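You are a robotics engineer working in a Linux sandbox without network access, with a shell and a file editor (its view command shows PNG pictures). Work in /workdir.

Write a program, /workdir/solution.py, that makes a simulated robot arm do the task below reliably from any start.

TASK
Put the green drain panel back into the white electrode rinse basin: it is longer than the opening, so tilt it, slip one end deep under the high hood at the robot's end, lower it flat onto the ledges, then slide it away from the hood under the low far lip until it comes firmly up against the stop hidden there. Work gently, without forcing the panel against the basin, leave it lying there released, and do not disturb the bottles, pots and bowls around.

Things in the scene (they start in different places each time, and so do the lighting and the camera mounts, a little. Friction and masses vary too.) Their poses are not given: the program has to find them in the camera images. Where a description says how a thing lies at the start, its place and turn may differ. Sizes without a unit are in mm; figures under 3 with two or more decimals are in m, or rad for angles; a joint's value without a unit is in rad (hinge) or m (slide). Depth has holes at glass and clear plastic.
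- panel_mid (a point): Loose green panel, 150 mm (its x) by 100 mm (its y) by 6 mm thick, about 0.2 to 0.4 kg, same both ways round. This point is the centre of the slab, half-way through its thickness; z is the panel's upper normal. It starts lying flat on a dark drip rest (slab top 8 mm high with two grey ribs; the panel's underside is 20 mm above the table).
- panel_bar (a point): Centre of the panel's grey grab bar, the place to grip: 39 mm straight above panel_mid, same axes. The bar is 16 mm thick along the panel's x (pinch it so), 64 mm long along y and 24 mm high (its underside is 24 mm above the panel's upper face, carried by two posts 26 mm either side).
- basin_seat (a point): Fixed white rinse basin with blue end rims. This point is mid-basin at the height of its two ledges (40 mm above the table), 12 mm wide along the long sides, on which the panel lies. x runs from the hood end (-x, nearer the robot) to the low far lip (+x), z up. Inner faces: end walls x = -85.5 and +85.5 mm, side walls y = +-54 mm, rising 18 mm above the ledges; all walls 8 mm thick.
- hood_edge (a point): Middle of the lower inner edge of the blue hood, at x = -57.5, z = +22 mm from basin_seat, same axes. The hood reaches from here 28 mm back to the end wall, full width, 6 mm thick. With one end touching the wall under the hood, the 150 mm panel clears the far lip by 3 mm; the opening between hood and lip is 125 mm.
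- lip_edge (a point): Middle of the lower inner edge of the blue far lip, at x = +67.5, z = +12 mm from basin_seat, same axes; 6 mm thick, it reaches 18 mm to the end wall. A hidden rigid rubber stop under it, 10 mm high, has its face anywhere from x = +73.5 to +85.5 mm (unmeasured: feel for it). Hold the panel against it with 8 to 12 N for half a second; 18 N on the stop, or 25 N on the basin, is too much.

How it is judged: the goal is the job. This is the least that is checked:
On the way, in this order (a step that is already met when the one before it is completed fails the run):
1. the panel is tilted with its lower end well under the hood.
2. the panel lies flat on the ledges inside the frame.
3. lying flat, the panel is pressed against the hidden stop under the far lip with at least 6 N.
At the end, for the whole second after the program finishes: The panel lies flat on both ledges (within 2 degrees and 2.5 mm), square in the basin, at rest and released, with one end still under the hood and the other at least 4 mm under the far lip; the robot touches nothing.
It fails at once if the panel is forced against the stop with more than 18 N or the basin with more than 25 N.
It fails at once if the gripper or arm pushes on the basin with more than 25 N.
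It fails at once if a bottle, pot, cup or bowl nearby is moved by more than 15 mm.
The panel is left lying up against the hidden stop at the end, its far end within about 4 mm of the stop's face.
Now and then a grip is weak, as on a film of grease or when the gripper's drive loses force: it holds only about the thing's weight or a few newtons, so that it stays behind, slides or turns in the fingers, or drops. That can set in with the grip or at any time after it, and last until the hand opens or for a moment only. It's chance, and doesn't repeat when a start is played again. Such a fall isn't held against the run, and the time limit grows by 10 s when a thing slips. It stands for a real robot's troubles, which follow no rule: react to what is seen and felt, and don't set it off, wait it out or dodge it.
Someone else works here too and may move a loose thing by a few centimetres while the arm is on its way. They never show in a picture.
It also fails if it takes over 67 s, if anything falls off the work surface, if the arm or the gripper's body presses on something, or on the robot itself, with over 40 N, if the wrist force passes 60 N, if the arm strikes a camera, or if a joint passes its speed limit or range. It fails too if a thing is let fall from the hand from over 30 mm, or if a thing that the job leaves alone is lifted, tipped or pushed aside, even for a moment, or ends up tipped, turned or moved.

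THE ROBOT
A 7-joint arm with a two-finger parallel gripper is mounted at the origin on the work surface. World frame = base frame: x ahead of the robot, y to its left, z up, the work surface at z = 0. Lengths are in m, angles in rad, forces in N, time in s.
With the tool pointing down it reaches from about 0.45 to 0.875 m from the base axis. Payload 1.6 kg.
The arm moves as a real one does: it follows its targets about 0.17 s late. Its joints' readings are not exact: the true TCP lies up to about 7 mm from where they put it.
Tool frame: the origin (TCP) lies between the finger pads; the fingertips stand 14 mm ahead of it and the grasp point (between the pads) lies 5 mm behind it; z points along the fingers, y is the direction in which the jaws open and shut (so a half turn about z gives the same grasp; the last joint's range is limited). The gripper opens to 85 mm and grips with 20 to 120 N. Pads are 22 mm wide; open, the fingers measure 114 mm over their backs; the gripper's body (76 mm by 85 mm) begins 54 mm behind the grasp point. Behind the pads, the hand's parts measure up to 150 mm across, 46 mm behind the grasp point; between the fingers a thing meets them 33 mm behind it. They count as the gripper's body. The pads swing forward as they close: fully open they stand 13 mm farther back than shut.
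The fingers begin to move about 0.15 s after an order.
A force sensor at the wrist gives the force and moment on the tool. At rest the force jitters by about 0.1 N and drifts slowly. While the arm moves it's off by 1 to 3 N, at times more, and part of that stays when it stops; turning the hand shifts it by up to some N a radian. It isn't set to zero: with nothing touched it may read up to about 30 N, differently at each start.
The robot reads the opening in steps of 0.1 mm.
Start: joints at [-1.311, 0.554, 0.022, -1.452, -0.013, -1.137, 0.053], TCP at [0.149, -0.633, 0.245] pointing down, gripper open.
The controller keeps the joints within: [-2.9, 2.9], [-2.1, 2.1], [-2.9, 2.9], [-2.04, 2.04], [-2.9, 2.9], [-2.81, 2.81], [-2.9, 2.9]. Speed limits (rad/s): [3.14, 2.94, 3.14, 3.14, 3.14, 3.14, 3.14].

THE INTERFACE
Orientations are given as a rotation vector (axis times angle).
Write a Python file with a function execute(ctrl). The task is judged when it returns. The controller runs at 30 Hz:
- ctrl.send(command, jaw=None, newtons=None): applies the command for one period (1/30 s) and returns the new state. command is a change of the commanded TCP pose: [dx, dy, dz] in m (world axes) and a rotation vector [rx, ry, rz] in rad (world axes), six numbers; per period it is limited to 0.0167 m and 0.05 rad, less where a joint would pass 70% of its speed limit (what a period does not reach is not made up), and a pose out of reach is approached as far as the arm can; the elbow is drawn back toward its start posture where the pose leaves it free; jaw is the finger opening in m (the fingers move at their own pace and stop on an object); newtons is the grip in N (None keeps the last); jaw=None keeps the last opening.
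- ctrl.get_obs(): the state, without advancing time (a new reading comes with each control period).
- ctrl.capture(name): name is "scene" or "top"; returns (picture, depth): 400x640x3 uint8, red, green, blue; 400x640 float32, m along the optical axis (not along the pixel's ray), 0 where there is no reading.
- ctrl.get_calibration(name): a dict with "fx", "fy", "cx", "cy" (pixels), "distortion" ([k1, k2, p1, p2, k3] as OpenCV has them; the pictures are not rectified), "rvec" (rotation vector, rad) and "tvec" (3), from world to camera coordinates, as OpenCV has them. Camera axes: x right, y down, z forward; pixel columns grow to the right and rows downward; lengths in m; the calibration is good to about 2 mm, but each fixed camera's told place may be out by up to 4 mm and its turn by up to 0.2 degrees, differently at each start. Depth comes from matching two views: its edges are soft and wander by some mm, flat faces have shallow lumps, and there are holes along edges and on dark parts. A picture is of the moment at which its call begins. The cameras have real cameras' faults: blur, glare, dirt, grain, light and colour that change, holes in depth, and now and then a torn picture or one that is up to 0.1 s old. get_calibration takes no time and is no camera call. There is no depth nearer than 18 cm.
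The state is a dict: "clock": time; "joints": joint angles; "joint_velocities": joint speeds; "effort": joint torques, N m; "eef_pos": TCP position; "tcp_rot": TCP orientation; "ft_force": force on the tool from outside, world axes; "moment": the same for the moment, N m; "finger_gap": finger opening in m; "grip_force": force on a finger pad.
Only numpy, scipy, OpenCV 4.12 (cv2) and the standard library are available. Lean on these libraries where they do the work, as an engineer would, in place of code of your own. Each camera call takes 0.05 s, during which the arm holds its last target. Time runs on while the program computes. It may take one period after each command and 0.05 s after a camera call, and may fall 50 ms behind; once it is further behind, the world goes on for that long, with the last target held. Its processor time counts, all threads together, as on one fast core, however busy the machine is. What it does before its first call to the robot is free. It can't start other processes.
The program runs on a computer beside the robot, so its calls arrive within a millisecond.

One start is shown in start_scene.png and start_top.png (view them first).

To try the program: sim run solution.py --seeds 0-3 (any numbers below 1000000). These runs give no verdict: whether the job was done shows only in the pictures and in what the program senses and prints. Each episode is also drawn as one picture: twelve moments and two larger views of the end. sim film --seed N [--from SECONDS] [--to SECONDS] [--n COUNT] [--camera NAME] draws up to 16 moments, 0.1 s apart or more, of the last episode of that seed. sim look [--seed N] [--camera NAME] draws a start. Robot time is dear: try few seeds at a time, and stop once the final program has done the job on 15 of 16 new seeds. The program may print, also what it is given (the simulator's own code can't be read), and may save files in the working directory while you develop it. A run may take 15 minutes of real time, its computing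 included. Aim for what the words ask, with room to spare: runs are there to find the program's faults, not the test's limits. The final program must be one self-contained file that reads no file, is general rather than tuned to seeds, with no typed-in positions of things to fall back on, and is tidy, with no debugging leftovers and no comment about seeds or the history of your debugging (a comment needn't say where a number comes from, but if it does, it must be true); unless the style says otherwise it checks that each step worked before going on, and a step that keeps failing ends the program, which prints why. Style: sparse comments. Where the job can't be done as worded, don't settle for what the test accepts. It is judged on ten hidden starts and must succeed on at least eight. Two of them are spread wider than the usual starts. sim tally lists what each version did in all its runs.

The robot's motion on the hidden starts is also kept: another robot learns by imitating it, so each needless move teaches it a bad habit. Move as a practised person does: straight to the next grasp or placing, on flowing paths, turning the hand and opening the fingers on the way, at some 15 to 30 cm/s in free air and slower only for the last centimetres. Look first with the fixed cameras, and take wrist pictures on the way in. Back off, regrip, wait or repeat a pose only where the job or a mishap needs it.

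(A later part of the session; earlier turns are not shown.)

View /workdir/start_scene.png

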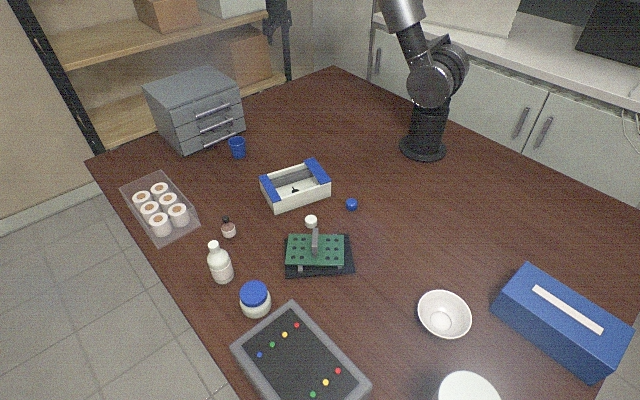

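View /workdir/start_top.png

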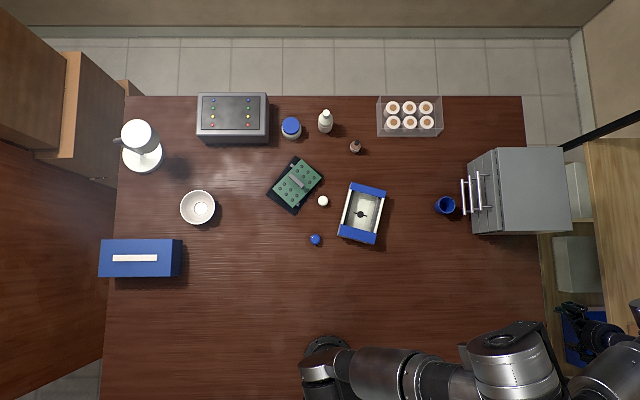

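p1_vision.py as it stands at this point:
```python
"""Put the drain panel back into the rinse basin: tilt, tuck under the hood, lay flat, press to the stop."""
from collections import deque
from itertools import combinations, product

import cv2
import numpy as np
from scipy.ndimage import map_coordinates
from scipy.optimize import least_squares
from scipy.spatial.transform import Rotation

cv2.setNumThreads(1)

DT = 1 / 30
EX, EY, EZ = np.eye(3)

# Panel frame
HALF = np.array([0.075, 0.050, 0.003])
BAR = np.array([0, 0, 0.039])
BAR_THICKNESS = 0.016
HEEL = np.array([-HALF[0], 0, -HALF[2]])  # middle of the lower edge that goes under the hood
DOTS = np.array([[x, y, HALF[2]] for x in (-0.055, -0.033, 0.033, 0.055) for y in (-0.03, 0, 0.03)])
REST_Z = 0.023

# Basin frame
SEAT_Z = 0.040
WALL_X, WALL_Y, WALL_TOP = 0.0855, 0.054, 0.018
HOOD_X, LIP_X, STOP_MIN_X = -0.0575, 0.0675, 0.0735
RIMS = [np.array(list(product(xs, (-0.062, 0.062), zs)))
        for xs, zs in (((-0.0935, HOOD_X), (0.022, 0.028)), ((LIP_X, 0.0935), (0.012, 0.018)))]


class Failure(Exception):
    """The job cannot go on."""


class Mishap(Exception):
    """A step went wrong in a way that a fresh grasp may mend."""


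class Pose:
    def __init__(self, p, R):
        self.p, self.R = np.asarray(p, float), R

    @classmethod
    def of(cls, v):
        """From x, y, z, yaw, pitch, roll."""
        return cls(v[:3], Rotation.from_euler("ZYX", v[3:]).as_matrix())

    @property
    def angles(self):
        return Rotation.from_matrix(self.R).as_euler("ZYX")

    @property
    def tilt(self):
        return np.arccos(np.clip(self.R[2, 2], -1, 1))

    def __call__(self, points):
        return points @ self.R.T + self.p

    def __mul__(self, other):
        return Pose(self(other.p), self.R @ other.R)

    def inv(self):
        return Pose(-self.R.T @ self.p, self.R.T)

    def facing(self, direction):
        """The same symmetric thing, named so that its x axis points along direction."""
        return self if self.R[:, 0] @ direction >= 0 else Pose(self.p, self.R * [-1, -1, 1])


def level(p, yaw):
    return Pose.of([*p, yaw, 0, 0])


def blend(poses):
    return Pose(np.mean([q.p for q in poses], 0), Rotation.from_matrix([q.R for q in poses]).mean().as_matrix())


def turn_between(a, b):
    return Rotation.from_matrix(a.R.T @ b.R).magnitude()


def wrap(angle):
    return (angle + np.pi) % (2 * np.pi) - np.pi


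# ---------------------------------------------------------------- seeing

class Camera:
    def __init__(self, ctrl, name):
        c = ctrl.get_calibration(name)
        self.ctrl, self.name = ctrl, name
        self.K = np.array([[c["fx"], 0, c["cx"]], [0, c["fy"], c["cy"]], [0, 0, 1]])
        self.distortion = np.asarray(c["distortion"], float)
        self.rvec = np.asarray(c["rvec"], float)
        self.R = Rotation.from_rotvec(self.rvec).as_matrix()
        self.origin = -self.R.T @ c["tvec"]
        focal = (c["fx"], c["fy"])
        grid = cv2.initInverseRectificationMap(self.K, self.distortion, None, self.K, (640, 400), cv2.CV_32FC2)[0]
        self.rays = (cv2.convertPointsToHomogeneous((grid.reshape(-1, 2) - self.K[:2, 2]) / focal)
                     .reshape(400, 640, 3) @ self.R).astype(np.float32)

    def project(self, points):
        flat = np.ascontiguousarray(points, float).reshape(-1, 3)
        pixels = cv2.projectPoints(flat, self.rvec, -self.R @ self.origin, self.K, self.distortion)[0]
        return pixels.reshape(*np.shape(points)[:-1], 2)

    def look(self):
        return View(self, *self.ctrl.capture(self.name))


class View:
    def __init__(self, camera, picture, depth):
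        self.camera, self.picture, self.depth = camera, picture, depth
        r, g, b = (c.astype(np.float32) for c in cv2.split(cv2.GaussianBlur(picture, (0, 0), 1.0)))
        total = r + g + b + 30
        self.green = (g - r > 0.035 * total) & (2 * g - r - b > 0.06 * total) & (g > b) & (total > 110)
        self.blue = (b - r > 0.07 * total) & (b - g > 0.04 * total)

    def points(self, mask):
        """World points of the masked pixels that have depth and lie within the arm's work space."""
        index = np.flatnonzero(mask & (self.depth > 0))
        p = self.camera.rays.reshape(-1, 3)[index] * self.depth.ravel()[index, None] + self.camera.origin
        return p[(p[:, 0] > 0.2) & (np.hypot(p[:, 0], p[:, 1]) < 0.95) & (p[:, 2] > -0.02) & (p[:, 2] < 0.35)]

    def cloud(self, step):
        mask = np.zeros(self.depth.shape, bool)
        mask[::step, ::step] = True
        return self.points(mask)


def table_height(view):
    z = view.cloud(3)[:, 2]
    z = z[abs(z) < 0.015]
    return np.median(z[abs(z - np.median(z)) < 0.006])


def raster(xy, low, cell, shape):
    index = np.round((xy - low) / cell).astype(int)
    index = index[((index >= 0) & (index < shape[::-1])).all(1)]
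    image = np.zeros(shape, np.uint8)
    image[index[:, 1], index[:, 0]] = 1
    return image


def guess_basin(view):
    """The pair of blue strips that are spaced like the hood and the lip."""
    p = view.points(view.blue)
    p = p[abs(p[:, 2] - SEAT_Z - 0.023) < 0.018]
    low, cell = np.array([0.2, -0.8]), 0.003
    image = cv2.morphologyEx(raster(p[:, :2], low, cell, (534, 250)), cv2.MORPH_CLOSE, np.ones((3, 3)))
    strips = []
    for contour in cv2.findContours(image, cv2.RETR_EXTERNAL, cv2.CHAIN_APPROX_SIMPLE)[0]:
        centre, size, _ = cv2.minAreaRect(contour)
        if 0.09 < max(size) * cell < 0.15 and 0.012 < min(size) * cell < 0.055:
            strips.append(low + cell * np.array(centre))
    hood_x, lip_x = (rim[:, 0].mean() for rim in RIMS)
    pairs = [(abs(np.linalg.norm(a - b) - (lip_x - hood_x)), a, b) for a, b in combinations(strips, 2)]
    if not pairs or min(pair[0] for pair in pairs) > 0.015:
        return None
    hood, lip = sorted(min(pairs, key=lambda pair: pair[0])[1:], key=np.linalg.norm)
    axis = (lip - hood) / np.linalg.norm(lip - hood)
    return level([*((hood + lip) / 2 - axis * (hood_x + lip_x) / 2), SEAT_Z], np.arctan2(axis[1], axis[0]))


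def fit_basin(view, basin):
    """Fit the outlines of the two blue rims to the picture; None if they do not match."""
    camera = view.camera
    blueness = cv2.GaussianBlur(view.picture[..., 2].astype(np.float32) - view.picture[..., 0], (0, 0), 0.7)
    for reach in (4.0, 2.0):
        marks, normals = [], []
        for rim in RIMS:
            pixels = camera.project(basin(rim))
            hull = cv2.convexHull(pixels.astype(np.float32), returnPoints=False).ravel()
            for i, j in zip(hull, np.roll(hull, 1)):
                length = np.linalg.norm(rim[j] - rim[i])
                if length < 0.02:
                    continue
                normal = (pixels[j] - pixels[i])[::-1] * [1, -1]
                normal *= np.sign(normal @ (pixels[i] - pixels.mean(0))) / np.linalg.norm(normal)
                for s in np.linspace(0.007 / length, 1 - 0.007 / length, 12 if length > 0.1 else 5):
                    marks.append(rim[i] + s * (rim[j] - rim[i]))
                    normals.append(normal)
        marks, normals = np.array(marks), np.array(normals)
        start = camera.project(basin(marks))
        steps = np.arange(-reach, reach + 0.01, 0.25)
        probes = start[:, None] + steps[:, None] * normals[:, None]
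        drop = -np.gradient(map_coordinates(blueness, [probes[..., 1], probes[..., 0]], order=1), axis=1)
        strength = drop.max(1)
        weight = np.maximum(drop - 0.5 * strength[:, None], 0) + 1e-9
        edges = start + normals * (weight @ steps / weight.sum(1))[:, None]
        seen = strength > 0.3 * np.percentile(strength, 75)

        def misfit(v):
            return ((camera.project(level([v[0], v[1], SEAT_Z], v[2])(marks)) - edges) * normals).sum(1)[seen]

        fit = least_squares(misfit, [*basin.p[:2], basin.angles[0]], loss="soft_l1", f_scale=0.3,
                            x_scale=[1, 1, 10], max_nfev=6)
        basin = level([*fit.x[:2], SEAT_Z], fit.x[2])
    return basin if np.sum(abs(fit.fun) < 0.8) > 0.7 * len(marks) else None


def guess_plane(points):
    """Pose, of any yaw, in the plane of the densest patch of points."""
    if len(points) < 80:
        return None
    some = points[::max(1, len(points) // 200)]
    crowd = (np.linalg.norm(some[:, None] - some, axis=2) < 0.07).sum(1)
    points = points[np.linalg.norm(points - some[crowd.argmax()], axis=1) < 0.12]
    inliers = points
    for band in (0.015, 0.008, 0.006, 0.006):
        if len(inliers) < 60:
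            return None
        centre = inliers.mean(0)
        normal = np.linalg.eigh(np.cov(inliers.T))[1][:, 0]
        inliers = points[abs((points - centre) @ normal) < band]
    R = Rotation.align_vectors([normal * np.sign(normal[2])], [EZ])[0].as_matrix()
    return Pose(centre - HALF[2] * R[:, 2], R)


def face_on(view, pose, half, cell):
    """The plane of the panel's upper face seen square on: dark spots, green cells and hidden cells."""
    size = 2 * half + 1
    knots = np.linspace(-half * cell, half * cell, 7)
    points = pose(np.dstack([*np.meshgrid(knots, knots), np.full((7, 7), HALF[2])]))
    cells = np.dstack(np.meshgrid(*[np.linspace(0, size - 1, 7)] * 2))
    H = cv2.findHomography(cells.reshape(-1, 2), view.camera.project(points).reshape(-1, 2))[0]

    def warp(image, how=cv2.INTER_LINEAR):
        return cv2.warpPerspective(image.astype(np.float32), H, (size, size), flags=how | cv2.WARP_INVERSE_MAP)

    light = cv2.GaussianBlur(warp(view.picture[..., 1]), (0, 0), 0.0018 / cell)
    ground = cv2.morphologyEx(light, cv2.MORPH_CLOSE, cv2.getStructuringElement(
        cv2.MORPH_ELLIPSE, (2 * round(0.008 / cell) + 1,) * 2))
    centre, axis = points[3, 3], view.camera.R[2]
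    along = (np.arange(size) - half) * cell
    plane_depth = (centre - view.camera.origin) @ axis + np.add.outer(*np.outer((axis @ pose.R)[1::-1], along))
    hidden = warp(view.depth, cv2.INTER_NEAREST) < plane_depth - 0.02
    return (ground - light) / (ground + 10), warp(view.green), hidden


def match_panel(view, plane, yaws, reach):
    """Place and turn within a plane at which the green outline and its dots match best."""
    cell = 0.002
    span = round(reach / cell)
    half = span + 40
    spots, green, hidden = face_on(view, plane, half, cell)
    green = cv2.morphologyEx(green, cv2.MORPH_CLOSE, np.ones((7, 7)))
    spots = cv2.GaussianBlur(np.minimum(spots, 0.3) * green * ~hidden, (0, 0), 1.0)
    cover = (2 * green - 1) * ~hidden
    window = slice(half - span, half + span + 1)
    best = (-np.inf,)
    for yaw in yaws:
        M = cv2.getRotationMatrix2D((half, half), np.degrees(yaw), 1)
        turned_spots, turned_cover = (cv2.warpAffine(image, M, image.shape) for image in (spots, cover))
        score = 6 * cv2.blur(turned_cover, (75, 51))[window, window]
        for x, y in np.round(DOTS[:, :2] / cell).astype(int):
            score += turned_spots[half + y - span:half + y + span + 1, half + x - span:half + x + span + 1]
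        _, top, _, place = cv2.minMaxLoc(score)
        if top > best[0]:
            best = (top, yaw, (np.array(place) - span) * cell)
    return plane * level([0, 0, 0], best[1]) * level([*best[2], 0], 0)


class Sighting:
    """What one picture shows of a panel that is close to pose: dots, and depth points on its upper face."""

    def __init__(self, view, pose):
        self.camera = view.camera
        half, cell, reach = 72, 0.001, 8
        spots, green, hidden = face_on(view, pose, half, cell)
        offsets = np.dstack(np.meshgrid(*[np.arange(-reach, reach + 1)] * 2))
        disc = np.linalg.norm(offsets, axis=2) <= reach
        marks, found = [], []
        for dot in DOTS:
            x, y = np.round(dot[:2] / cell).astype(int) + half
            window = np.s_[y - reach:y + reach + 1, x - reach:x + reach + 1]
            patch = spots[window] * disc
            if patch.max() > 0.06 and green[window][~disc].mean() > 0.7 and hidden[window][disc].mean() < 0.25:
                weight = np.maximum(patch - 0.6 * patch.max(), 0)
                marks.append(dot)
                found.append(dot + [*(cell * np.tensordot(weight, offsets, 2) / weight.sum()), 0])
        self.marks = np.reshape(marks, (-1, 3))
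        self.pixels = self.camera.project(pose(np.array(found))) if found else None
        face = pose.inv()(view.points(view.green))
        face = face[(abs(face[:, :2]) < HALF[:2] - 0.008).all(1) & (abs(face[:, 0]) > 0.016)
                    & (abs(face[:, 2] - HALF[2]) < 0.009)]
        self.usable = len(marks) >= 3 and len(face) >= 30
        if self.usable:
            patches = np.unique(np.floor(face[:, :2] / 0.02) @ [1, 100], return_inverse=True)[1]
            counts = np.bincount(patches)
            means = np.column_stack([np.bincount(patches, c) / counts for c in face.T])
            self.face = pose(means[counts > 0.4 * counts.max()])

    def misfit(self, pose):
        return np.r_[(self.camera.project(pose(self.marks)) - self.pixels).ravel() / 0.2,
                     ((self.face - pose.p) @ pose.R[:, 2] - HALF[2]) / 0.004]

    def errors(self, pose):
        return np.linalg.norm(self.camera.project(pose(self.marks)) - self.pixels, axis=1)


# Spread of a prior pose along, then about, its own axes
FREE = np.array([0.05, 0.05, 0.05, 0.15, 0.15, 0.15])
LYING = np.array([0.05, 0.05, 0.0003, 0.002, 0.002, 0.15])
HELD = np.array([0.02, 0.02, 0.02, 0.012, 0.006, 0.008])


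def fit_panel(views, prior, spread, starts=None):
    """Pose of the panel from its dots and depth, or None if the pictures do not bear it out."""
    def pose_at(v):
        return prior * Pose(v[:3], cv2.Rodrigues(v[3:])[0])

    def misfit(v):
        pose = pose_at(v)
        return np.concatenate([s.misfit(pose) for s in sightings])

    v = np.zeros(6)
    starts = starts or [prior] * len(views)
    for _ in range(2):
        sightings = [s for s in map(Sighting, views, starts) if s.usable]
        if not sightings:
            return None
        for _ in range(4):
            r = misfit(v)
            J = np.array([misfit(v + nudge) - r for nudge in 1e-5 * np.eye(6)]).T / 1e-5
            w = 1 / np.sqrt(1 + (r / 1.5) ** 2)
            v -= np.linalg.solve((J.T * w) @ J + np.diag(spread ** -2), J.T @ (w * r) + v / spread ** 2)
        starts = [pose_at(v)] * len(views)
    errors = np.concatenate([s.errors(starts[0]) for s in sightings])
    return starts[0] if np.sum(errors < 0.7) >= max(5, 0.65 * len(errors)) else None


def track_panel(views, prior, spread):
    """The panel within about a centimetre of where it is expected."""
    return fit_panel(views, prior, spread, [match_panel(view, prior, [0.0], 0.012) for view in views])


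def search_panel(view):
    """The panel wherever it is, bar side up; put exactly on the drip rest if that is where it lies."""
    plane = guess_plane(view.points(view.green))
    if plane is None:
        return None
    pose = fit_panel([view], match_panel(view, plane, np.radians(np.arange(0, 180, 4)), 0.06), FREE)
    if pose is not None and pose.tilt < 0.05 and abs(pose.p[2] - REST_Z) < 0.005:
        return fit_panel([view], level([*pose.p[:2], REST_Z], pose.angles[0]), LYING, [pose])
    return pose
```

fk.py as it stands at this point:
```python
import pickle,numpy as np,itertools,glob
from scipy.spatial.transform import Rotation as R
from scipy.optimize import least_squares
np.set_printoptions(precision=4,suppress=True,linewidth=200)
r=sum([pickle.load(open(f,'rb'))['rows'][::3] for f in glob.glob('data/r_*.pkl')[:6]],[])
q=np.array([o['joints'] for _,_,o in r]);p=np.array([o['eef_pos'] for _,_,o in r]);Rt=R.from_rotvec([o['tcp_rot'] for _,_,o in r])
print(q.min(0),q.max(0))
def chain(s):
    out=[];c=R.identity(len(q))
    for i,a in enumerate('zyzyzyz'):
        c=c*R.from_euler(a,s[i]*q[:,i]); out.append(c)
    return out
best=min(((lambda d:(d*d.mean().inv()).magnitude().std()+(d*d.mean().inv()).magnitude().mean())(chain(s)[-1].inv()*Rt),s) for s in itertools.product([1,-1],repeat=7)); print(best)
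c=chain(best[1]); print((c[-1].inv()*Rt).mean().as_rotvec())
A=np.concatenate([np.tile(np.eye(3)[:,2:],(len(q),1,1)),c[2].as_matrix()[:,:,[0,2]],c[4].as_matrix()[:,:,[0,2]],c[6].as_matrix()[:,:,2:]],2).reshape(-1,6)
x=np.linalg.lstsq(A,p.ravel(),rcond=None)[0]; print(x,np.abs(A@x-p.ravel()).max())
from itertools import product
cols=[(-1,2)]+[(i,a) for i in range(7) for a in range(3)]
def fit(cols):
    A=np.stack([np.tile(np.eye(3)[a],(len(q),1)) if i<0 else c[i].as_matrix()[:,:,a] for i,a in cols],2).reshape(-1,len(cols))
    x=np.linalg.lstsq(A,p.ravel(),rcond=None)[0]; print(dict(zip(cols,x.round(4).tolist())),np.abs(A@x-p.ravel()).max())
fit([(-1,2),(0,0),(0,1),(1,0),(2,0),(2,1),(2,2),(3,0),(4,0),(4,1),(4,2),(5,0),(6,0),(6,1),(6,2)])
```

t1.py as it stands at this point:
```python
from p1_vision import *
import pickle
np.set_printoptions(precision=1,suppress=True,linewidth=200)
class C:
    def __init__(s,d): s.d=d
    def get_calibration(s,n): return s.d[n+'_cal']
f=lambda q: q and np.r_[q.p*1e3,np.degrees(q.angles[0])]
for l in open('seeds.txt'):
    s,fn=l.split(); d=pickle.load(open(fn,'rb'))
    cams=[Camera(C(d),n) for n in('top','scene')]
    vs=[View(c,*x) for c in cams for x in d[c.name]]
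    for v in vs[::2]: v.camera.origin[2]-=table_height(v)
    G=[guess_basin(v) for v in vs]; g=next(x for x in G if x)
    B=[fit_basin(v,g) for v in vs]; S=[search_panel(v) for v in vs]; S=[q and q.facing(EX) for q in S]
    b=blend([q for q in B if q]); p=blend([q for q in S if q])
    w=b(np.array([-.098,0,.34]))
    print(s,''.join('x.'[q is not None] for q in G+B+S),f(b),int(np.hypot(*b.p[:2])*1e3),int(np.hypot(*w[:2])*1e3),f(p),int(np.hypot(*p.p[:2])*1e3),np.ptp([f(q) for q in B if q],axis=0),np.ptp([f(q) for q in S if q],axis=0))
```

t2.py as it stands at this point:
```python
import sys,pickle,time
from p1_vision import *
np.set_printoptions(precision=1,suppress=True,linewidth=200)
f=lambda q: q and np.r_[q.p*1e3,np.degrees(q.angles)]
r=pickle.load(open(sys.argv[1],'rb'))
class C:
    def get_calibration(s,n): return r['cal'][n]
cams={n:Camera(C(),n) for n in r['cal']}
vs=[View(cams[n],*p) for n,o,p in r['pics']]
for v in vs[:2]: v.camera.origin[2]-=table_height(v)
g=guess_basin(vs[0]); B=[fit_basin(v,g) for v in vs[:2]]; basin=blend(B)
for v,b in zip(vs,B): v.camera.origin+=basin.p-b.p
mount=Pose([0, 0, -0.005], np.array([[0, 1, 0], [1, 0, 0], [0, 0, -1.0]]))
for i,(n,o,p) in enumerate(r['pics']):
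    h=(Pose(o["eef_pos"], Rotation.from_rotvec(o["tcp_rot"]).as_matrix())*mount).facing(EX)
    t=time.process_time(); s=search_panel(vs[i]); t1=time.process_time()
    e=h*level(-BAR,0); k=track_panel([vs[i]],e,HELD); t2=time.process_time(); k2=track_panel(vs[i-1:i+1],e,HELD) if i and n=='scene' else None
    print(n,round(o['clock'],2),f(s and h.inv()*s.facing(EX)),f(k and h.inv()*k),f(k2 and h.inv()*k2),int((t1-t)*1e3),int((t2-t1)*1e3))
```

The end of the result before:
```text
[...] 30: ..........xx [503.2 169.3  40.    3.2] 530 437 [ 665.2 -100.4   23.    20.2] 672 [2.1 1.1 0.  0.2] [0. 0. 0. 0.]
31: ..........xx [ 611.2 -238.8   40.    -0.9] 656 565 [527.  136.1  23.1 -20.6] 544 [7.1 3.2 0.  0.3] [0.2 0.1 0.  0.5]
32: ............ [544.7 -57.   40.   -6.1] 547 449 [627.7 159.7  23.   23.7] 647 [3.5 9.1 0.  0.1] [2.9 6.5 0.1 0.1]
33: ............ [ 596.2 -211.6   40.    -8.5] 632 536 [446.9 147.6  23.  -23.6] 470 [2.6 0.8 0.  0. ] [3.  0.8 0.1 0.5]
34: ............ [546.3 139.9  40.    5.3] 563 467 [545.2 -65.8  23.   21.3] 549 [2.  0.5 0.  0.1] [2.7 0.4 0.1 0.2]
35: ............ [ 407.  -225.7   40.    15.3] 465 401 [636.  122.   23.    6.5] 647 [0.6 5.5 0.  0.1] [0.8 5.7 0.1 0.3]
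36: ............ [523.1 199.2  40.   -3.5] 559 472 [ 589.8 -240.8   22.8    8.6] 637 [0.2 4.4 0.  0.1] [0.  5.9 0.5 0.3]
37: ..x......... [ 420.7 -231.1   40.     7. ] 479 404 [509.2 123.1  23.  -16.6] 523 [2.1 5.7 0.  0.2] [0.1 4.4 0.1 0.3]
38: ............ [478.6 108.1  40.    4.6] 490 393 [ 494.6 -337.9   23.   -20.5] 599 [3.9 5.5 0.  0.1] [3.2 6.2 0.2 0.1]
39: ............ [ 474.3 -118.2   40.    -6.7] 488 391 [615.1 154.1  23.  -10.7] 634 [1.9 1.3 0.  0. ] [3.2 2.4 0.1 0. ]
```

```bash
cd /workdir; cat > v5.py <<'E'
from p1_vision import *
import pickle,sys
class C:
    def __init__(s,d): s.d=d
    def get_calibration(s,n): return s.d[n+'_cal']
S=dict(l.split() for l in open('seeds.txt')); T=[]
for a in sys.argv[1:]:
    s,n=a.split(','); d=pickle.load(open(S[s+':'],'rb')); v=View(Camera(C(d),n),*d[n][0])
    m=v.picture[...,::-1]//3; m[v.green]=(0,255,0); m[v.blue]=(255,0,0); m[v.depth==0]=(0,0,255)
    T.append(np.hstack([cv2.resize(x[90:350,170:490],None,fx=1.5,fy=1.5) for x in(v.picture[...,::-1],m)])); cv2.putText(T[-1],a,(5,20),0,.7,(255,255,255),2)
T+=[T[0]*0]*(len(T)%2)
cv2.imwrite('z.png',np.vstack([np.hstack(T[i:i+2]) for i in range(0,len(T),2)]))
E
python3 v5.py 15,top 16,scene 18,scene 19,scene 20,scene 30,scene 31,scene 14,top 20,top 11,top
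```

View /workdir/z.png

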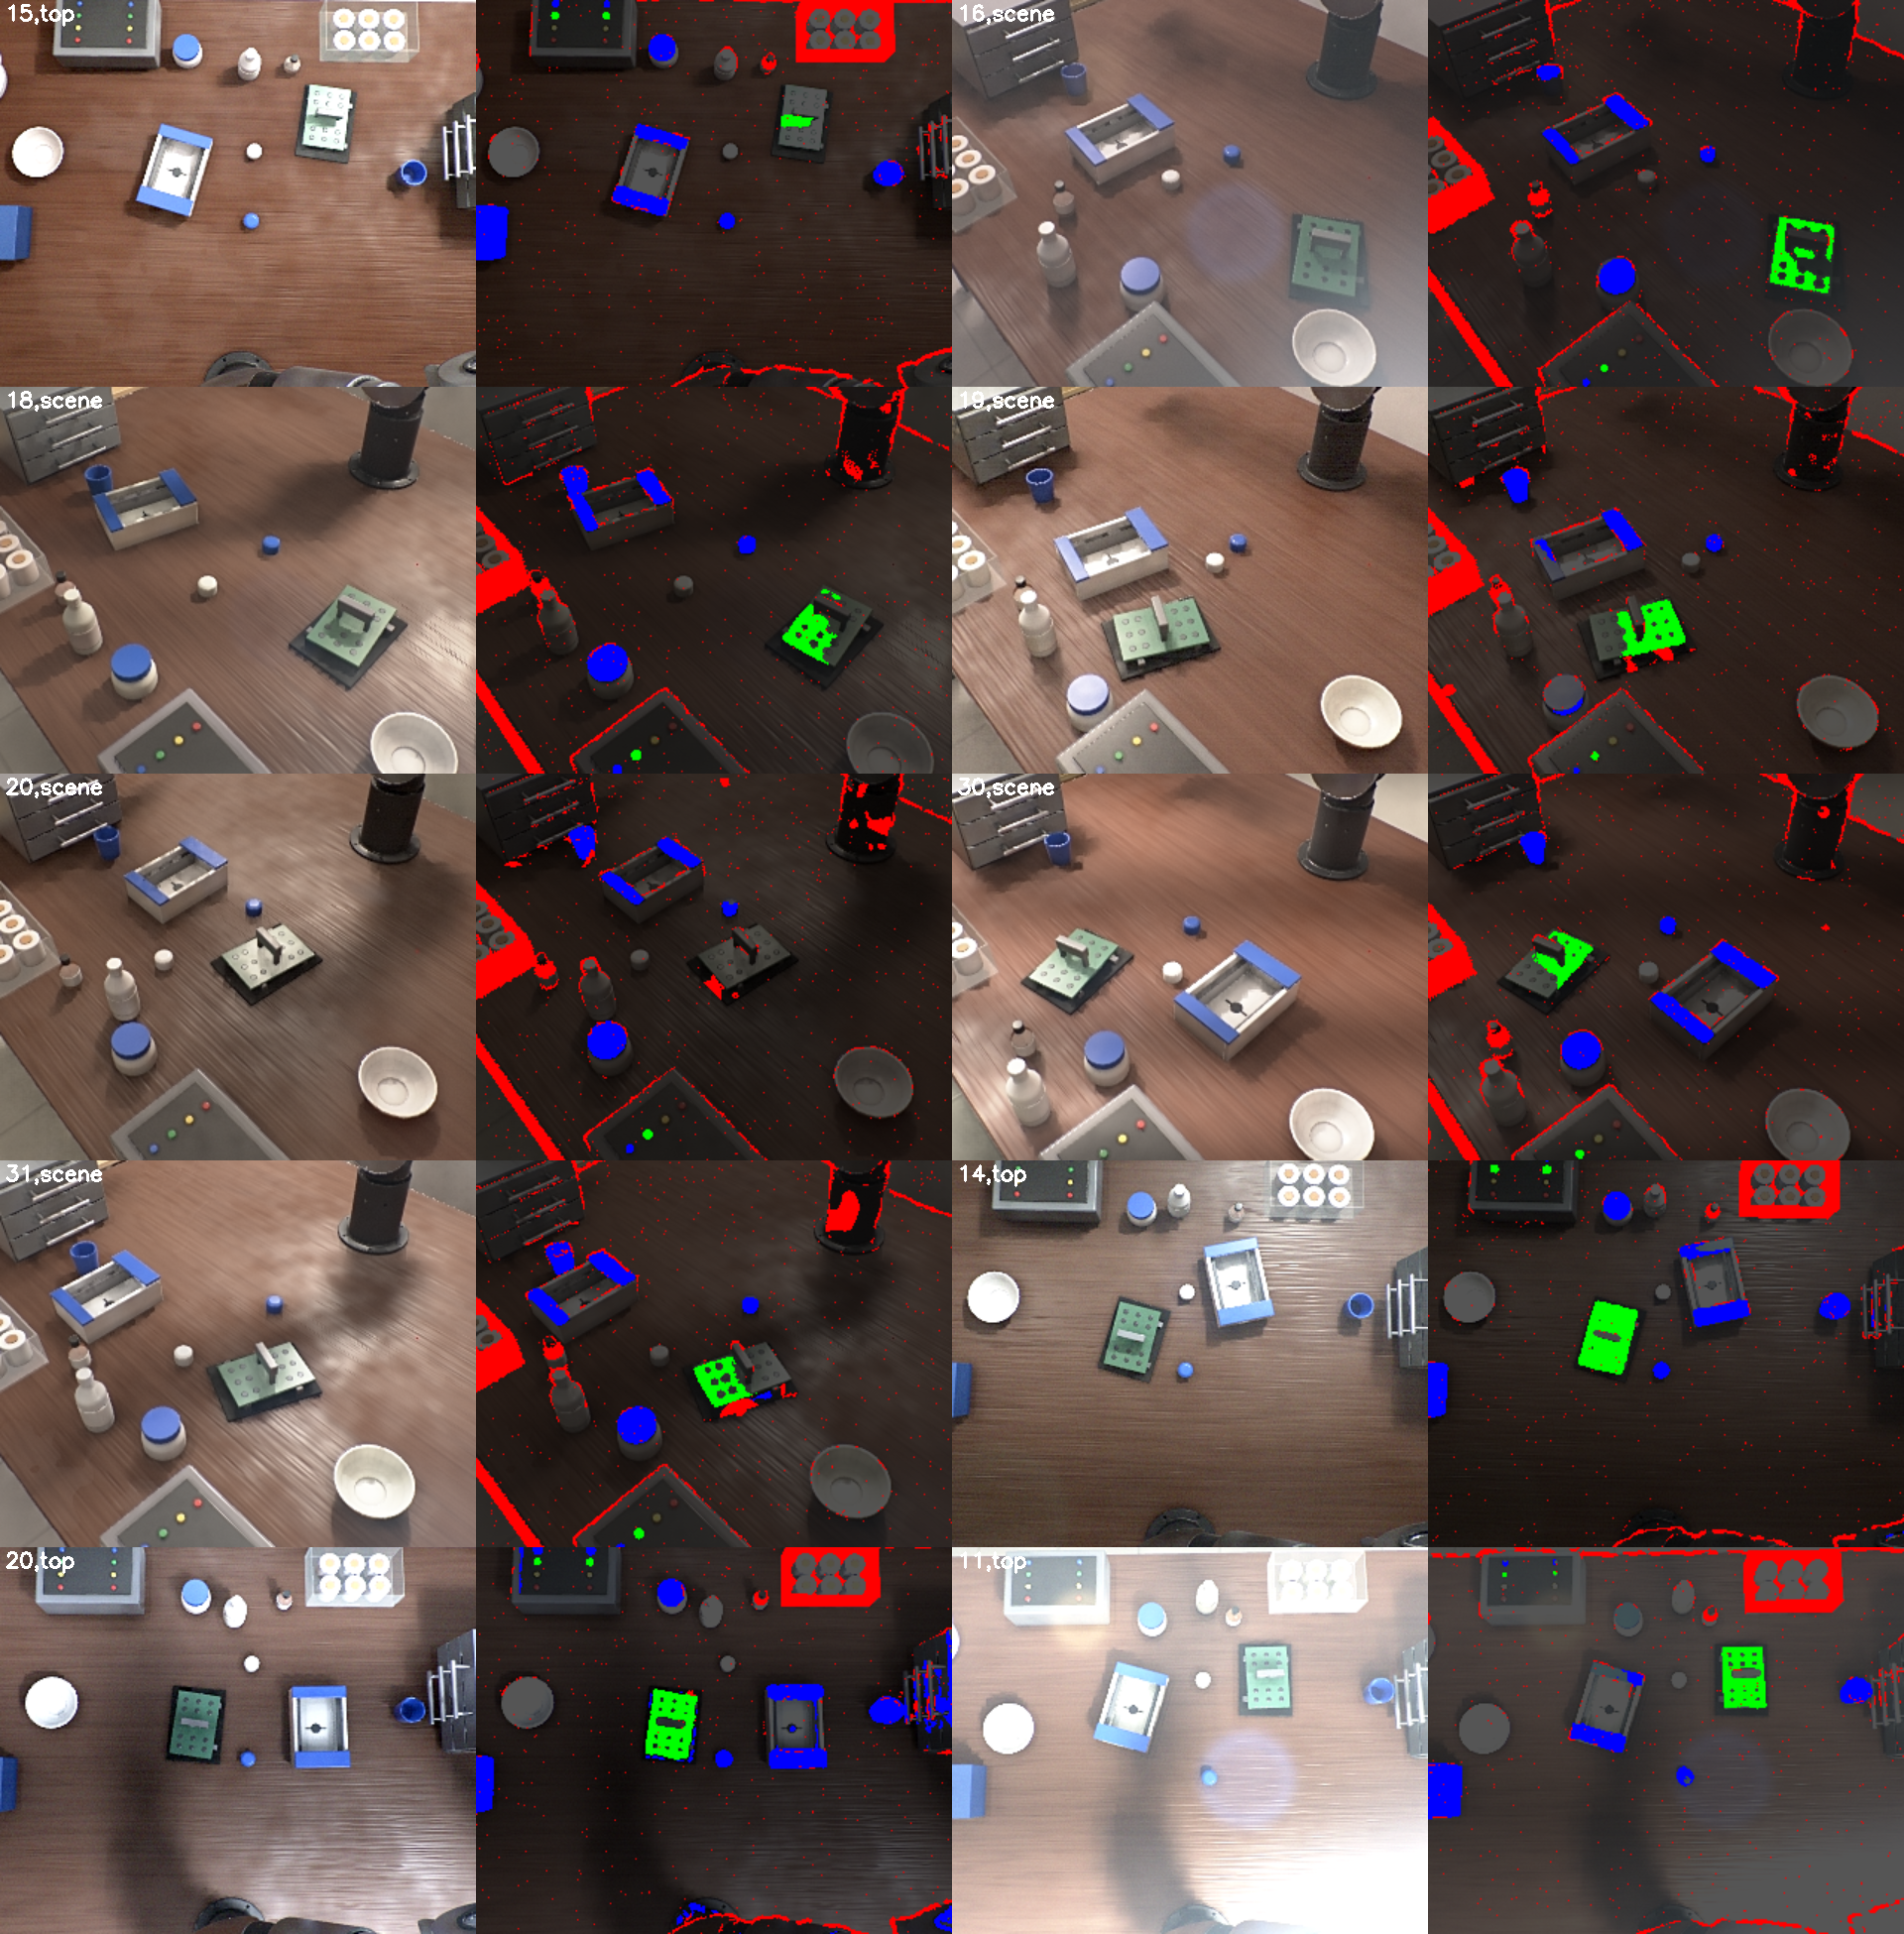

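```bash
cd /workdir; python3 - <<'E'
s=open('p1_vision.py').read()
a=s.index('class View:'); b=s.index('def fit_basin'); c=s.index('def guess_plane'); d=s.index('def face_on')
s=s[:a]+'''class View:
    def __init__(self, camera, picture, depth):
        self.camera, self.picture, self.depth = camera, picture, depth
        r, g, b = (c.astype(np.float32) for c in cv2.split(cv2.GaussianBlur(picture, (0, 0), 1.0)))
        total = r + g + b + 30
        self.green = (g - r > 0.025 * total) & (2 * g - r - b > 0.05 * total) & (g > b) & (total > 110)

    def points(self, mask=True):
        """World points of the masked pixels that have depth and lie within the arm's work space."""
        index = np.flatnonzero(mask & (self.depth > 0))
        p = self.camera.rays.reshape(-1, 3)[index] * self.depth.ravel()[index, None] + self.camera.origin
        return p[(p[:, 0] > 0.2) & (np.hypot(p[:, 0], p[:, 1]) < 0.95) & (p[:, 2] > -0.02) & (p[:, 2] < 0.35)]


def table_height(points):
    z = points[abs(points[:, 2]) < 0.015, 2]
    return np.median(z[abs(z - np.median(z)) < 0.006])


def find_shape(points, heights, yaws, boxes):
    """Place and yaw at which the plan of the points in a band of heights best fits a weighted sum of boxes."""
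    size, cell, middle = 330, 0.004, np.array([0.55, 0.0])
    plan = np.zeros((size, size), np.float32)
    xy = points[(points[:, 2] > heights[0]) & (points[:, 2] < heights[1]), :2]
    index = np.round((xy - middle) / cell).astype(int) + size // 2
    index = index[((index >= 0) & (index < size)).all(1)]
    plan[index[:, 1], index[:, 0]] = 1
    best = (-np.inf,)
    for yaw in yaws:
        turned = cv2.warpAffine(plan, cv2.getRotationMatrix2D((size // 2,) * 2, np.degrees(yaw), 1), plan.shape)
        score = sum(weight * cv2.boxFilter(turned, -1, [2 * round(side / cell / 2 - 0.5) + 1 for side in sides],
                                           normalize=False) for weight, sides in boxes)
        _, top, _, place = cv2.minMaxLoc(score)
        if top > best[0]:
            best = (top, level([*middle, 0], yaw) * level([*(np.array(place) - size // 2) * cell, 0], 0))
    return best[1]


def guess_basin(points):
    ring = find_shape(points, (SEAT_Z + 0.008, SEAT_Z + 0.035), np.radians(np.arange(0, 180, 3)),
                      [(-1, (0.22, 0.156)), (2, (0.187, 0.124)), (-3, (0.115, 0.092))])
    return Pose(ring.p + SEAT_Z * EZ, ring.R).facing(ring.p)


def guess_resting_panel(points):
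    slab = find_shape(points, (REST_Z - 0.004, REST_Z + 0.010), np.radians(np.arange(0, 180, 15)),
                      [(-1, (0.2, 0.15)), (2, (0.15, 0.1))])
    return Pose(slab.p + REST_Z * EZ, slab.R)


'''+s[b:d].replace('for reach in (4.0, 2.0)','for reach in (4.0, 3.0, 2.0)')+'''def face_on(view, pose, half, cell):
    """The plane of the panel's upper face seen square on: dark spots, green, and height of what is there."""
    size = 2 * half + 1
    knots = np.linspace(-half * cell, half * cell, 7)
    points = pose(np.dstack([*np.meshgrid(knots, knots), np.full((7, 7), HALF[2])]))
    cells = np.dstack(np.meshgrid(*[np.linspace(0, size - 1, 7)] * 2))
    H = cv2.findHomography(cells.reshape(-1, 2), view.camera.project(points).reshape(-1, 2))[0]

    def warp(image, how=cv2.INTER_LINEAR):
        return cv2.warpPerspective(image.astype(np.float32), H, (size, size), flags=how | cv2.WARP_INVERSE_MAP)

    light = cv2.GaussianBlur(warp(view.picture[..., 1]), (0, 0), 0.0018 / cell)
    ground = cv2.morphologyEx(light, cv2.MORPH_CLOSE, cv2.getStructuringElement(
        cv2.MORPH_ELLIPSE, (2 * round(0.008 / cell) + 1,) * 2))
    to_eye, axis = view.camera.origin - points[3, 3], view.camera.R[2]
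    along = (np.arange(size) - half) * cell
    plane_depth = np.add.outer(*np.outer((axis @ pose.R)[1::-1], along)) - to_eye @ axis
    depth = warp(view.depth, cv2.INTER_NEAREST)
    height = np.where(depth > 0, (1 - depth / plane_depth) * (to_eye @ pose.R[:, 2]), np.nan)
    return (ground - light) / (ground + 10), warp(view.green), height


def match_panel(view, plane, yaws, reach):
    """Place and turn within a plane at which the slab and its dots match best."""
    cell = 0.002
    span = round(reach / cell)
    half = span + 40
    spots, green, height = face_on(view, plane, half, cell)
    flush = (abs(height) < 0.009).astype(np.float32)
    cover = flush + green - (height < -0.009)
    spots = cv2.GaussianBlur(np.minimum(spots, 0.25) * flush, (0, 0), 1.0)
    window = slice(half - span, half + span + 1)
    best = (-np.inf,)
    for yaw in yaws:
        M = cv2.getRotationMatrix2D((half, half), np.degrees(yaw), 1)
        turned_spots, turned_cover = (cv2.warpAffine(image, M, image.shape) for image in (spots, cover))
        score = 5 * cv2.blur(turned_cover, (75, 51))[window, window]
        for x, y in np.round(DOTS[:, :2] / cell).astype(int):
            score += turned_spots[half + y - span:half + y + span + 1, half + x - span:half + x + span + 1]
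        _, top, _, place = cv2.minMaxLoc(score)
        if top > best[0]:
            best = (top, yaw, (np.array(place) - span) * cell)
    return plane * level([0, 0, 0], best[1]) * level([*best[2], 0], 0)


class Sighting:
    """What one picture shows of a panel that is close to pose: dots, and depth points on its upper face."""

    def __init__(self, view, pose):
        self.camera = view.camera
        half, cell, reach = 72, 0.001, 8
        spots, _, height = face_on(view, pose, half, cell)
        flush = abs(height) < 0.010
        offsets = np.dstack(np.meshgrid(*[np.arange(-reach, reach + 1)] * 2))
        disc = np.linalg.norm(offsets, axis=2) <= reach
        eye = pose.inv()(self.camera.origin)
        marks, found, face = [], [], []
        for dot in DOTS:
            x, y = np.round(dot[:2] / cell).astype(int) + half
            window = np.s_[y - reach:y + reach + 1, x - reach:x + reach + 1]
            patch = spots[window] * disc
            if flush[window].mean() < 0.8:
                continue
            face.append(dot + np.median(height[window][flush[window]]) * (eye - dot) / (eye - dot)[2])
            if patch.max() > 0.04:
                weight = np.maximum(patch - 0.5 * patch.max(), 0)
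                marks.append(dot)
                found.append(dot + [*(cell * np.tensordot(weight, offsets, 2) / weight.sum()), 0])
        self.usable = len(marks) >= 3
        if self.usable:
            self.marks, self.face = np.array(marks), pose(np.array(face))
            self.pixels = self.camera.project(pose(np.array(found)))

    def misfit(self, pose):
        return np.r_[(self.camera.project(pose(self.marks)) - self.pixels).ravel() / 0.2,
                     ((self.face - pose.p) @ pose.R[:, 2] - HALF[2]) / 0.0025]

'''+s[s.index('    def errors('):s.index('def search_panel')]+'''def search_panel(view, expected):
    """The panel near where it is expected or else wherever green shows, bar side up."""
    def found_in(plane):
        return plane and fit_panel([view], match_panel(view, plane, np.radians(np.arange(-88, 92, 4)), 0.06), FREE)

    pose = found_in(expected) or found_in(guess_plane(view.points(view.green)))
    if pose and pose.tilt < 0.06 and abs(pose.p[2] - REST_Z) < 0.005:
        return fit_panel([view], level([*pose.p[:2], REST_Z], pose.angles[0]), LYING, [pose])
    return pose
'''
s=s.replace('from itertools import combinations, product','from itertools import product')
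open('p1_vision.py','w').write(s)
E
ls data/d_17*.pkl | head -8 | awk '{print "o" NR ":",$1}' >> seeds.txt
sed -i 's/for v in vs\[::2\]: v.camera.origin\[2\]-=table_height(v)/for v in vs[::2]: v.camera.origin[2]-=table_height(v.points())/; s/for x in d\[c.name\]\]/for x in d[c.name][:2]]/; s/G=\[guess_basin(v) for v in vs\]; g=next(x for x in G if x)/import time; t=time.process_time(); pts=np.vstack([v.points() for v in vs[::2]]); g=guess_basin(pts); e=guess_resting_panel(pts); G=[]; t=time.process_time()-t/; s/search_panel(v)/search_panel(v,e)/; s/print(s,/print(s,int(t*1e3),f(b.inv()*g),/' t1.py;  OMP_NUM_THREADS=1 python3 t1.py
sed -i 's/table_height(v)/table_height(v.points())/; s/guess_basin(vs\[0\])/guess_basin(vs[0].points())/; s/search_panel(vs\[i\])/search_panel(vs[i],None)/' t2.py; OMP_NUM_THREADS=1 python3 t2.py data/r_147882.pkl
```

```text
8: 82 [4.  1.1 0.  2.2] ........ [543.3 243.   40.    9.8] 595 500 [ 555.5 -263.5   23.   -17.5] 614 [0.1 0.6 0.  0.1] [1.4 2.3 0.3 0.3]
9: 90 [ 4.   3.6  0.  -0.4] ........ [ 618.  -122.5   40.     9.4] 630 539 [612.2 126.4  23.  -14.8] 625 [7.5 4.6 0.  0.3] [8.  2.  0.1 0.2]
10: 82 [0.3 2.2 0.  0.2] ........ [617.1 163.4  40.  -12.2] 638 552 [ 450.3 -275.6   22.9   14.9] 528 [0.7 4.2 0.  0.1] [2.8 6.3 0.1 0.6]
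11: 82 [ 3.4  1.9  0.  -1.8] ........ [540.  148.3  40.  -16.2] 559 479 [ 615.5 -177.2   22.9    1.5] 640 [2.7 1.9 0.  0.2] [4.4 0.3 0.1 0.2]
12: 81 [ 3.3  3.5  0.  -1. ] ........ [ 462.7 -279.6   40.   -11. ] 540 449 [552.1 235.2  23.1  -0.6] 600 [0.2 2.2 0.  0. ] [0.6 1.5 0.1 0.1]
13: 85 [ 3.4  0.1  0.  -0.7] ........ [ 585.3 -139.4   40.    -8.3] 601 504 [543.3 222.   23.  -14.5] 586 [5.3 2.4 0.  0.2] [4.5 0.1 0.1 0.5]
14: 84 [ 4.5 -0.3  0.  -0.4] ........ [ 611.3 -117.5   40.    12.4] 622 533 [477.2 127.   23.  -12.9] 493 [4.3 0.5 0.  0.2] [4.2 0.4 0.1 0.3]
15: 81 [2.8 2.8 0.  0.7] ........ [498.8 159.9  40.  -15.7] 523 445 [ 635.6 -197.9   22.9   -7.3] 665 [0.7 3.1 0.  0.1] [1.4 3.9 0.1 0.8]
16: 79 [ 1.8 -0.1  0.  -0.8] ........ [ 546.9 -164.6   40.    -5.2] 571 475 [466.4 308.8  23.   32.1] 559 [2.4 8.3 0.  0.2] [1.9 6.9 0.1 0.3]
17: 82 [ 5.3  1.5  0.  -1.5] ........ [587.1  58.8  40.   -4.5] 590 493 [ 503.4 -154.9   23.     1.9] 526 [6.8 4.9 0.  0. ] [7.7 3.2 0.  0.1]
18: 81 [2.4 3.  0.  2.3] ........ [ 540.3 -225.9   40.   -14.3] 585 488 [450.9 268.9  23.1  11.7] 524 [2.3 0.3 0.  0.4] [0.3 0.3 0.2 0.5]
19: 81 [ 4.8  0.1  0.  -1.4] ........ [598.  -95.9  40.  -13.6] 605 508 [644.5 107.7  23.1 -26.3] 653 [5.9 2.2 0.  0.2] [5.8 1.5 0.1 0.1]
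20: 82 [ 1.9  1.3  0.  -0.7] ........ [ 480.1 -209.3   40.     0.7] 523 436 [488.6  83.1  23.1  -8.8] 495 [0.3 3.2 0.  0.3] [2.1 2.4 0.1 0.4]
21: 79 [ 1.2  1.4  0.  -0.9] ........ [604.6 162.   40.  -14.1] 625 542 [ 580.3 -279.8   22.8   -7.4] 644 [2.5 3.2 0.  0.2] [1.6 2.5 0.1 0.2]
22: 80 [1.3 2.2 0.  0.8] ........ [631.1 -58.   40.    5.2] 633 537 [473.  220.   23.   27.1] 521 [5.2 1.  0.  0.2] [5.1 2.2 0.1 0.1]
23: 79 [ 2.7  2.7  0.  -1.6] ........ [546.4 321.1  40.  -13.4] 633 567 [ 447.3 -182.6   23.   -29.6] 483 [4.7 4.8 0.  0.2] [3.  2.6 0.1 0. ]
24: 79 [ 3.9  2.4  0.  -0.3] ........ [ 586.1 -110.4   40.     0.3] 596 500 [504.6  92.3  23.1 -33.7] 513 [1.1 8.  0.  0. ] [0.3 6.2 0.1 0.2]
25: 83 [ 4.1  1.1  0.  -1.5] ........ [626.2 151.7  40.   -4.5] 644 552 [ 482.7 -303.6   23.1  -19.4] 570 [2.  5.9 0.  0.4] [2.5 4.6 0.1 0.4]
26: 83 [2.6 1.9 0.  1.7] ........ [549.2 192.4  40.    7.3] 581 486 [ 488.7 -133.    23.     8.8] 506 [1.7 2.3 0.  0.2] [4.8 3.4 0.2 0.7]
27: 79 [ 1.   1.8  0.  -0. ] ........ [ 479.5 -163.4   40.    -6. ] 506 411 [505.9  88.3  22.9 -31.1] 513 [0.5 6.7 0.  0. ] [1.3 6.2 0.1 0.2]
28: 78 [2.4 3.1 0.  1. ] ........ [566.3 178.8  40.  -16. ] 593 515 [ 516.4 -192.4   23.    45.5] 551 [1.8 0.1 0.  0.2] [2.  2.7 0.1 0.2]
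29: 81 [ 2.9 -0.3  0.  -0.9] ........ [443.5 292.5  40.   -8.1] 531 462 [ 379.2 -222.5   23.    -3.2] 439 [3.  2.9 0.  0.1] [1.6 2.3 0.3 0. ]
30: 83 [ 1.9  0.5  0.  -0.2] ........ [503.2 169.3  40.    3.2] 530 437 [665.5 -99.6  23.   19.9] 672 [2.1 1.1 0.  0.2] [0.8 1.8 0.2 0.7]
31: 77 [2.8 2.8 0.  0.9] ........ [ 611.2 -238.7   40.    -0.9] 656 565 [524.1 134.8  23.1 -20.4] 541 [7.1 3.2 0.  0.3] [5.6 2.5 0.1 0.6]
32: 83 [3.3 1.3 0.  0.1] ........ [544.7 -57.   40.   -6.1] 547 449 [627.7 159.8  23.   23.7] 647 [3.5 9.1 0.  0.1] [2.9 6.5 0.2 0.1]
33: 81 [ 1.3  1.8  0.  -0.5] ........ [ 596.2 -211.6   40.    -8.5] 632 536 [446.9 147.6  23.  -23.6] 470 [2.6 0.8 0.  0. ] [3.  0.8 0.1 0.5]
34: 80 [1.1 0.5 0.  0.7] ........ [546.3 139.9  40.    5.3] 563 467 [545.2 -65.8  23.1  21.3] 549 [2.  0.5 0.  0.1] [2.7 0.4 0.1 0.1]
35: 81 [ 0.6  1.   0.  -0.3] ........ [ 407.  -225.7   40.    15.3] 465 401 [636.  122.   23.    6.5] 647 [0.6 5.5 0.  0.1] [0.8 5.7 0.1 0.3]
36: 85 [2.9 1.  0.  3.5] ........ [523.1 199.2  40.   -3.5] 559 472 [ 589.9 -240.7   23.     8.6] 637 [0.2 4.4 0.  0.1] [0.1 5.5 0.1 0.2]
37: 82 [ 0.8  4.3  0.  -1. ] ........ [ 420.7 -231.1   40.     7. ] 479 404 [509.2 123.1  23.1 -16.6] 523 [2.1 5.8 0.  0.2] [0.1 4.4 0.2 0.3]
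38: 82 [ 1.6  0.6  0.  -1.6] ........ [478.7 107.7  40.    4.6] 490 393 [ 494.7 -337.8   23.1  -20.4] 599 [3.8 6.3 0.  0.1] [3.3 6.2 0.4 0.1]
39: 89 [2.9 1.5 0.  0.7] ........ [ 474.3 -118.2   40.    -6.7] 488 391 [615.  154.   23.1 -10.6] 633 [1.9 1.3 0.  0. ] [3.3 2.6 0.2 0.3]
o1: 83 [ 3.3 -0.2  0.  -0.1] ........ [536.7 248.2  40.    6.1] 591 499 [ 419.5 -274.9   23.1  -12.6] 501 [0.1 2.1 0.  0.1] [0.6 2.5 0.2 0.1]
o2: 80 [ 3.8  0.5  0.  -0.9] ........ [616.7 155.4  40.  -14.1] 635 551 [ 595.4 -185.9   23.     2.2] 623 [6.8 2.3 0.  0.1] [5.6 6.3 0.3 0.1]
o3: 80 [ 1.2  0.3  0.  -1.4] ........ [506.2 270.4  40.  -16.6] 573 509 [469.4 -75.9  23.   33.2] 475 [8.2 2.4 0.  0.2] [7.3 1.3 0.1 0.1]
o4: 79 [ 2.8 -0.2  0.   0.3] ........ [ 475.3 -262.7   40.     8.7] 543 469 [554.3  87.1  22.9 -18.7] 561 [2.9 4.2 0.  0.1] [2.9 6.  0.2 0.1]
o5: 81 [0.8 1.7 0.  0.1] ........ [507.3 272.4  40.   -9.1] 575 501 [ 576.6 -203.5   23.    41.1] 611 [1.8 2.8 0.  0. ] [1.6 2.5 0.1 0.4]
o6: 81 [2.8 3.7 0.  0.3] ........ [ 531.7 -276.2   40.    -9.3] 599 506 [565.4 308.6  23.    7.7] 644 [3.8 1.7 0.  0.2] [0.8 0.7 0.1 0.2]
o7: 83 [2.8 2.4 0.  1.2] ........ [604.6 255.2  40.   -4.2] 656 570 [ 635.3 -203.3   23.   -36.2] 667 [4.8 2.3 0.  0.2] [4.9 2.1 0.2 0.7]
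o8: 86 [ 0.9  0.4  0.  -0.3] ........ [483.2 295.   40.  -14.7] 566 503 [ 632.3 -226.4   23.    -0.7] 671 [0.9 0.6 0.  0.1] [2.4 0.8 0.2 0.4]
top 0.1 [ 559.7  607.4 -227.5  -31.9   -0.    -0.1] None None 32 2
scene 0.15 [ 559.4  605.6 -227.6  -32.    -0.1   -0.1] None None 31 3
top 2.7 None None None 23 2
scene 2.75 [   2.8    5.8 -197.8   -0.6   -0.1    0. ] None None 30 3
top 4.2 None None None 24 3
scene 4.25 [  0.4   0.1 -80.3  -0.3   0.    0.1] None None 31 3
top 5.4 None None None 23 8
scene 5.45 [  0.6   0.1 -40.1  -0.1  -0.    0.1] [  0.5  -0.3 -40.6  -0.   -0.1  -0. ] [  0.6   0.8 -39.5  -0.3   0.1   0.1] 32 8
top 6.5 None None None 23 8
scene 6.55 [ -1.9  -0.5 -40.2   0.4   0.1   0.1] [ -2.3  -1.  -41.2   0.1   0.1   0.5] [ -1.8   0.6 -39.3   0.1   0.2   0.5] 29 8
top 8.0 [ -1.1 -26.5 -46.5   0.6  -9.1  79.9] None None 22 8
scene 8.05 [ -2.1   0.3 -40.    0.4  -0.1   0.5] [ -2.1   0.2 -40.    0.3   0.    0.4] [ -2.    0.9 -39.5   0.2   0.1   0.5] 23 8
top 11.1 [ -1.2  20.9 -65.2  -6.4   8.6 -93.9] [  3.4  -1.9 -40.7   0.1  -0.   -0. ] None 21 7
scene 11.15 [  4.3  -1.6 -41.4   0.2  -0.4   0.1] [  4.2  -1.7 -41.4   0.1  -0.2   0. ] [  3.4  -2.3 -41.8   0.1  -0.2   0. ] 20 7
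scene 11.2 [  4.8  -1.  -41.    0.2  -0.4   0. ] [  4.6  -1.1 -41.    0.1  -0.2  -0. ] [  4.4  -1.4 -41.2   0.1  -0.2   0. ] 20 7
```

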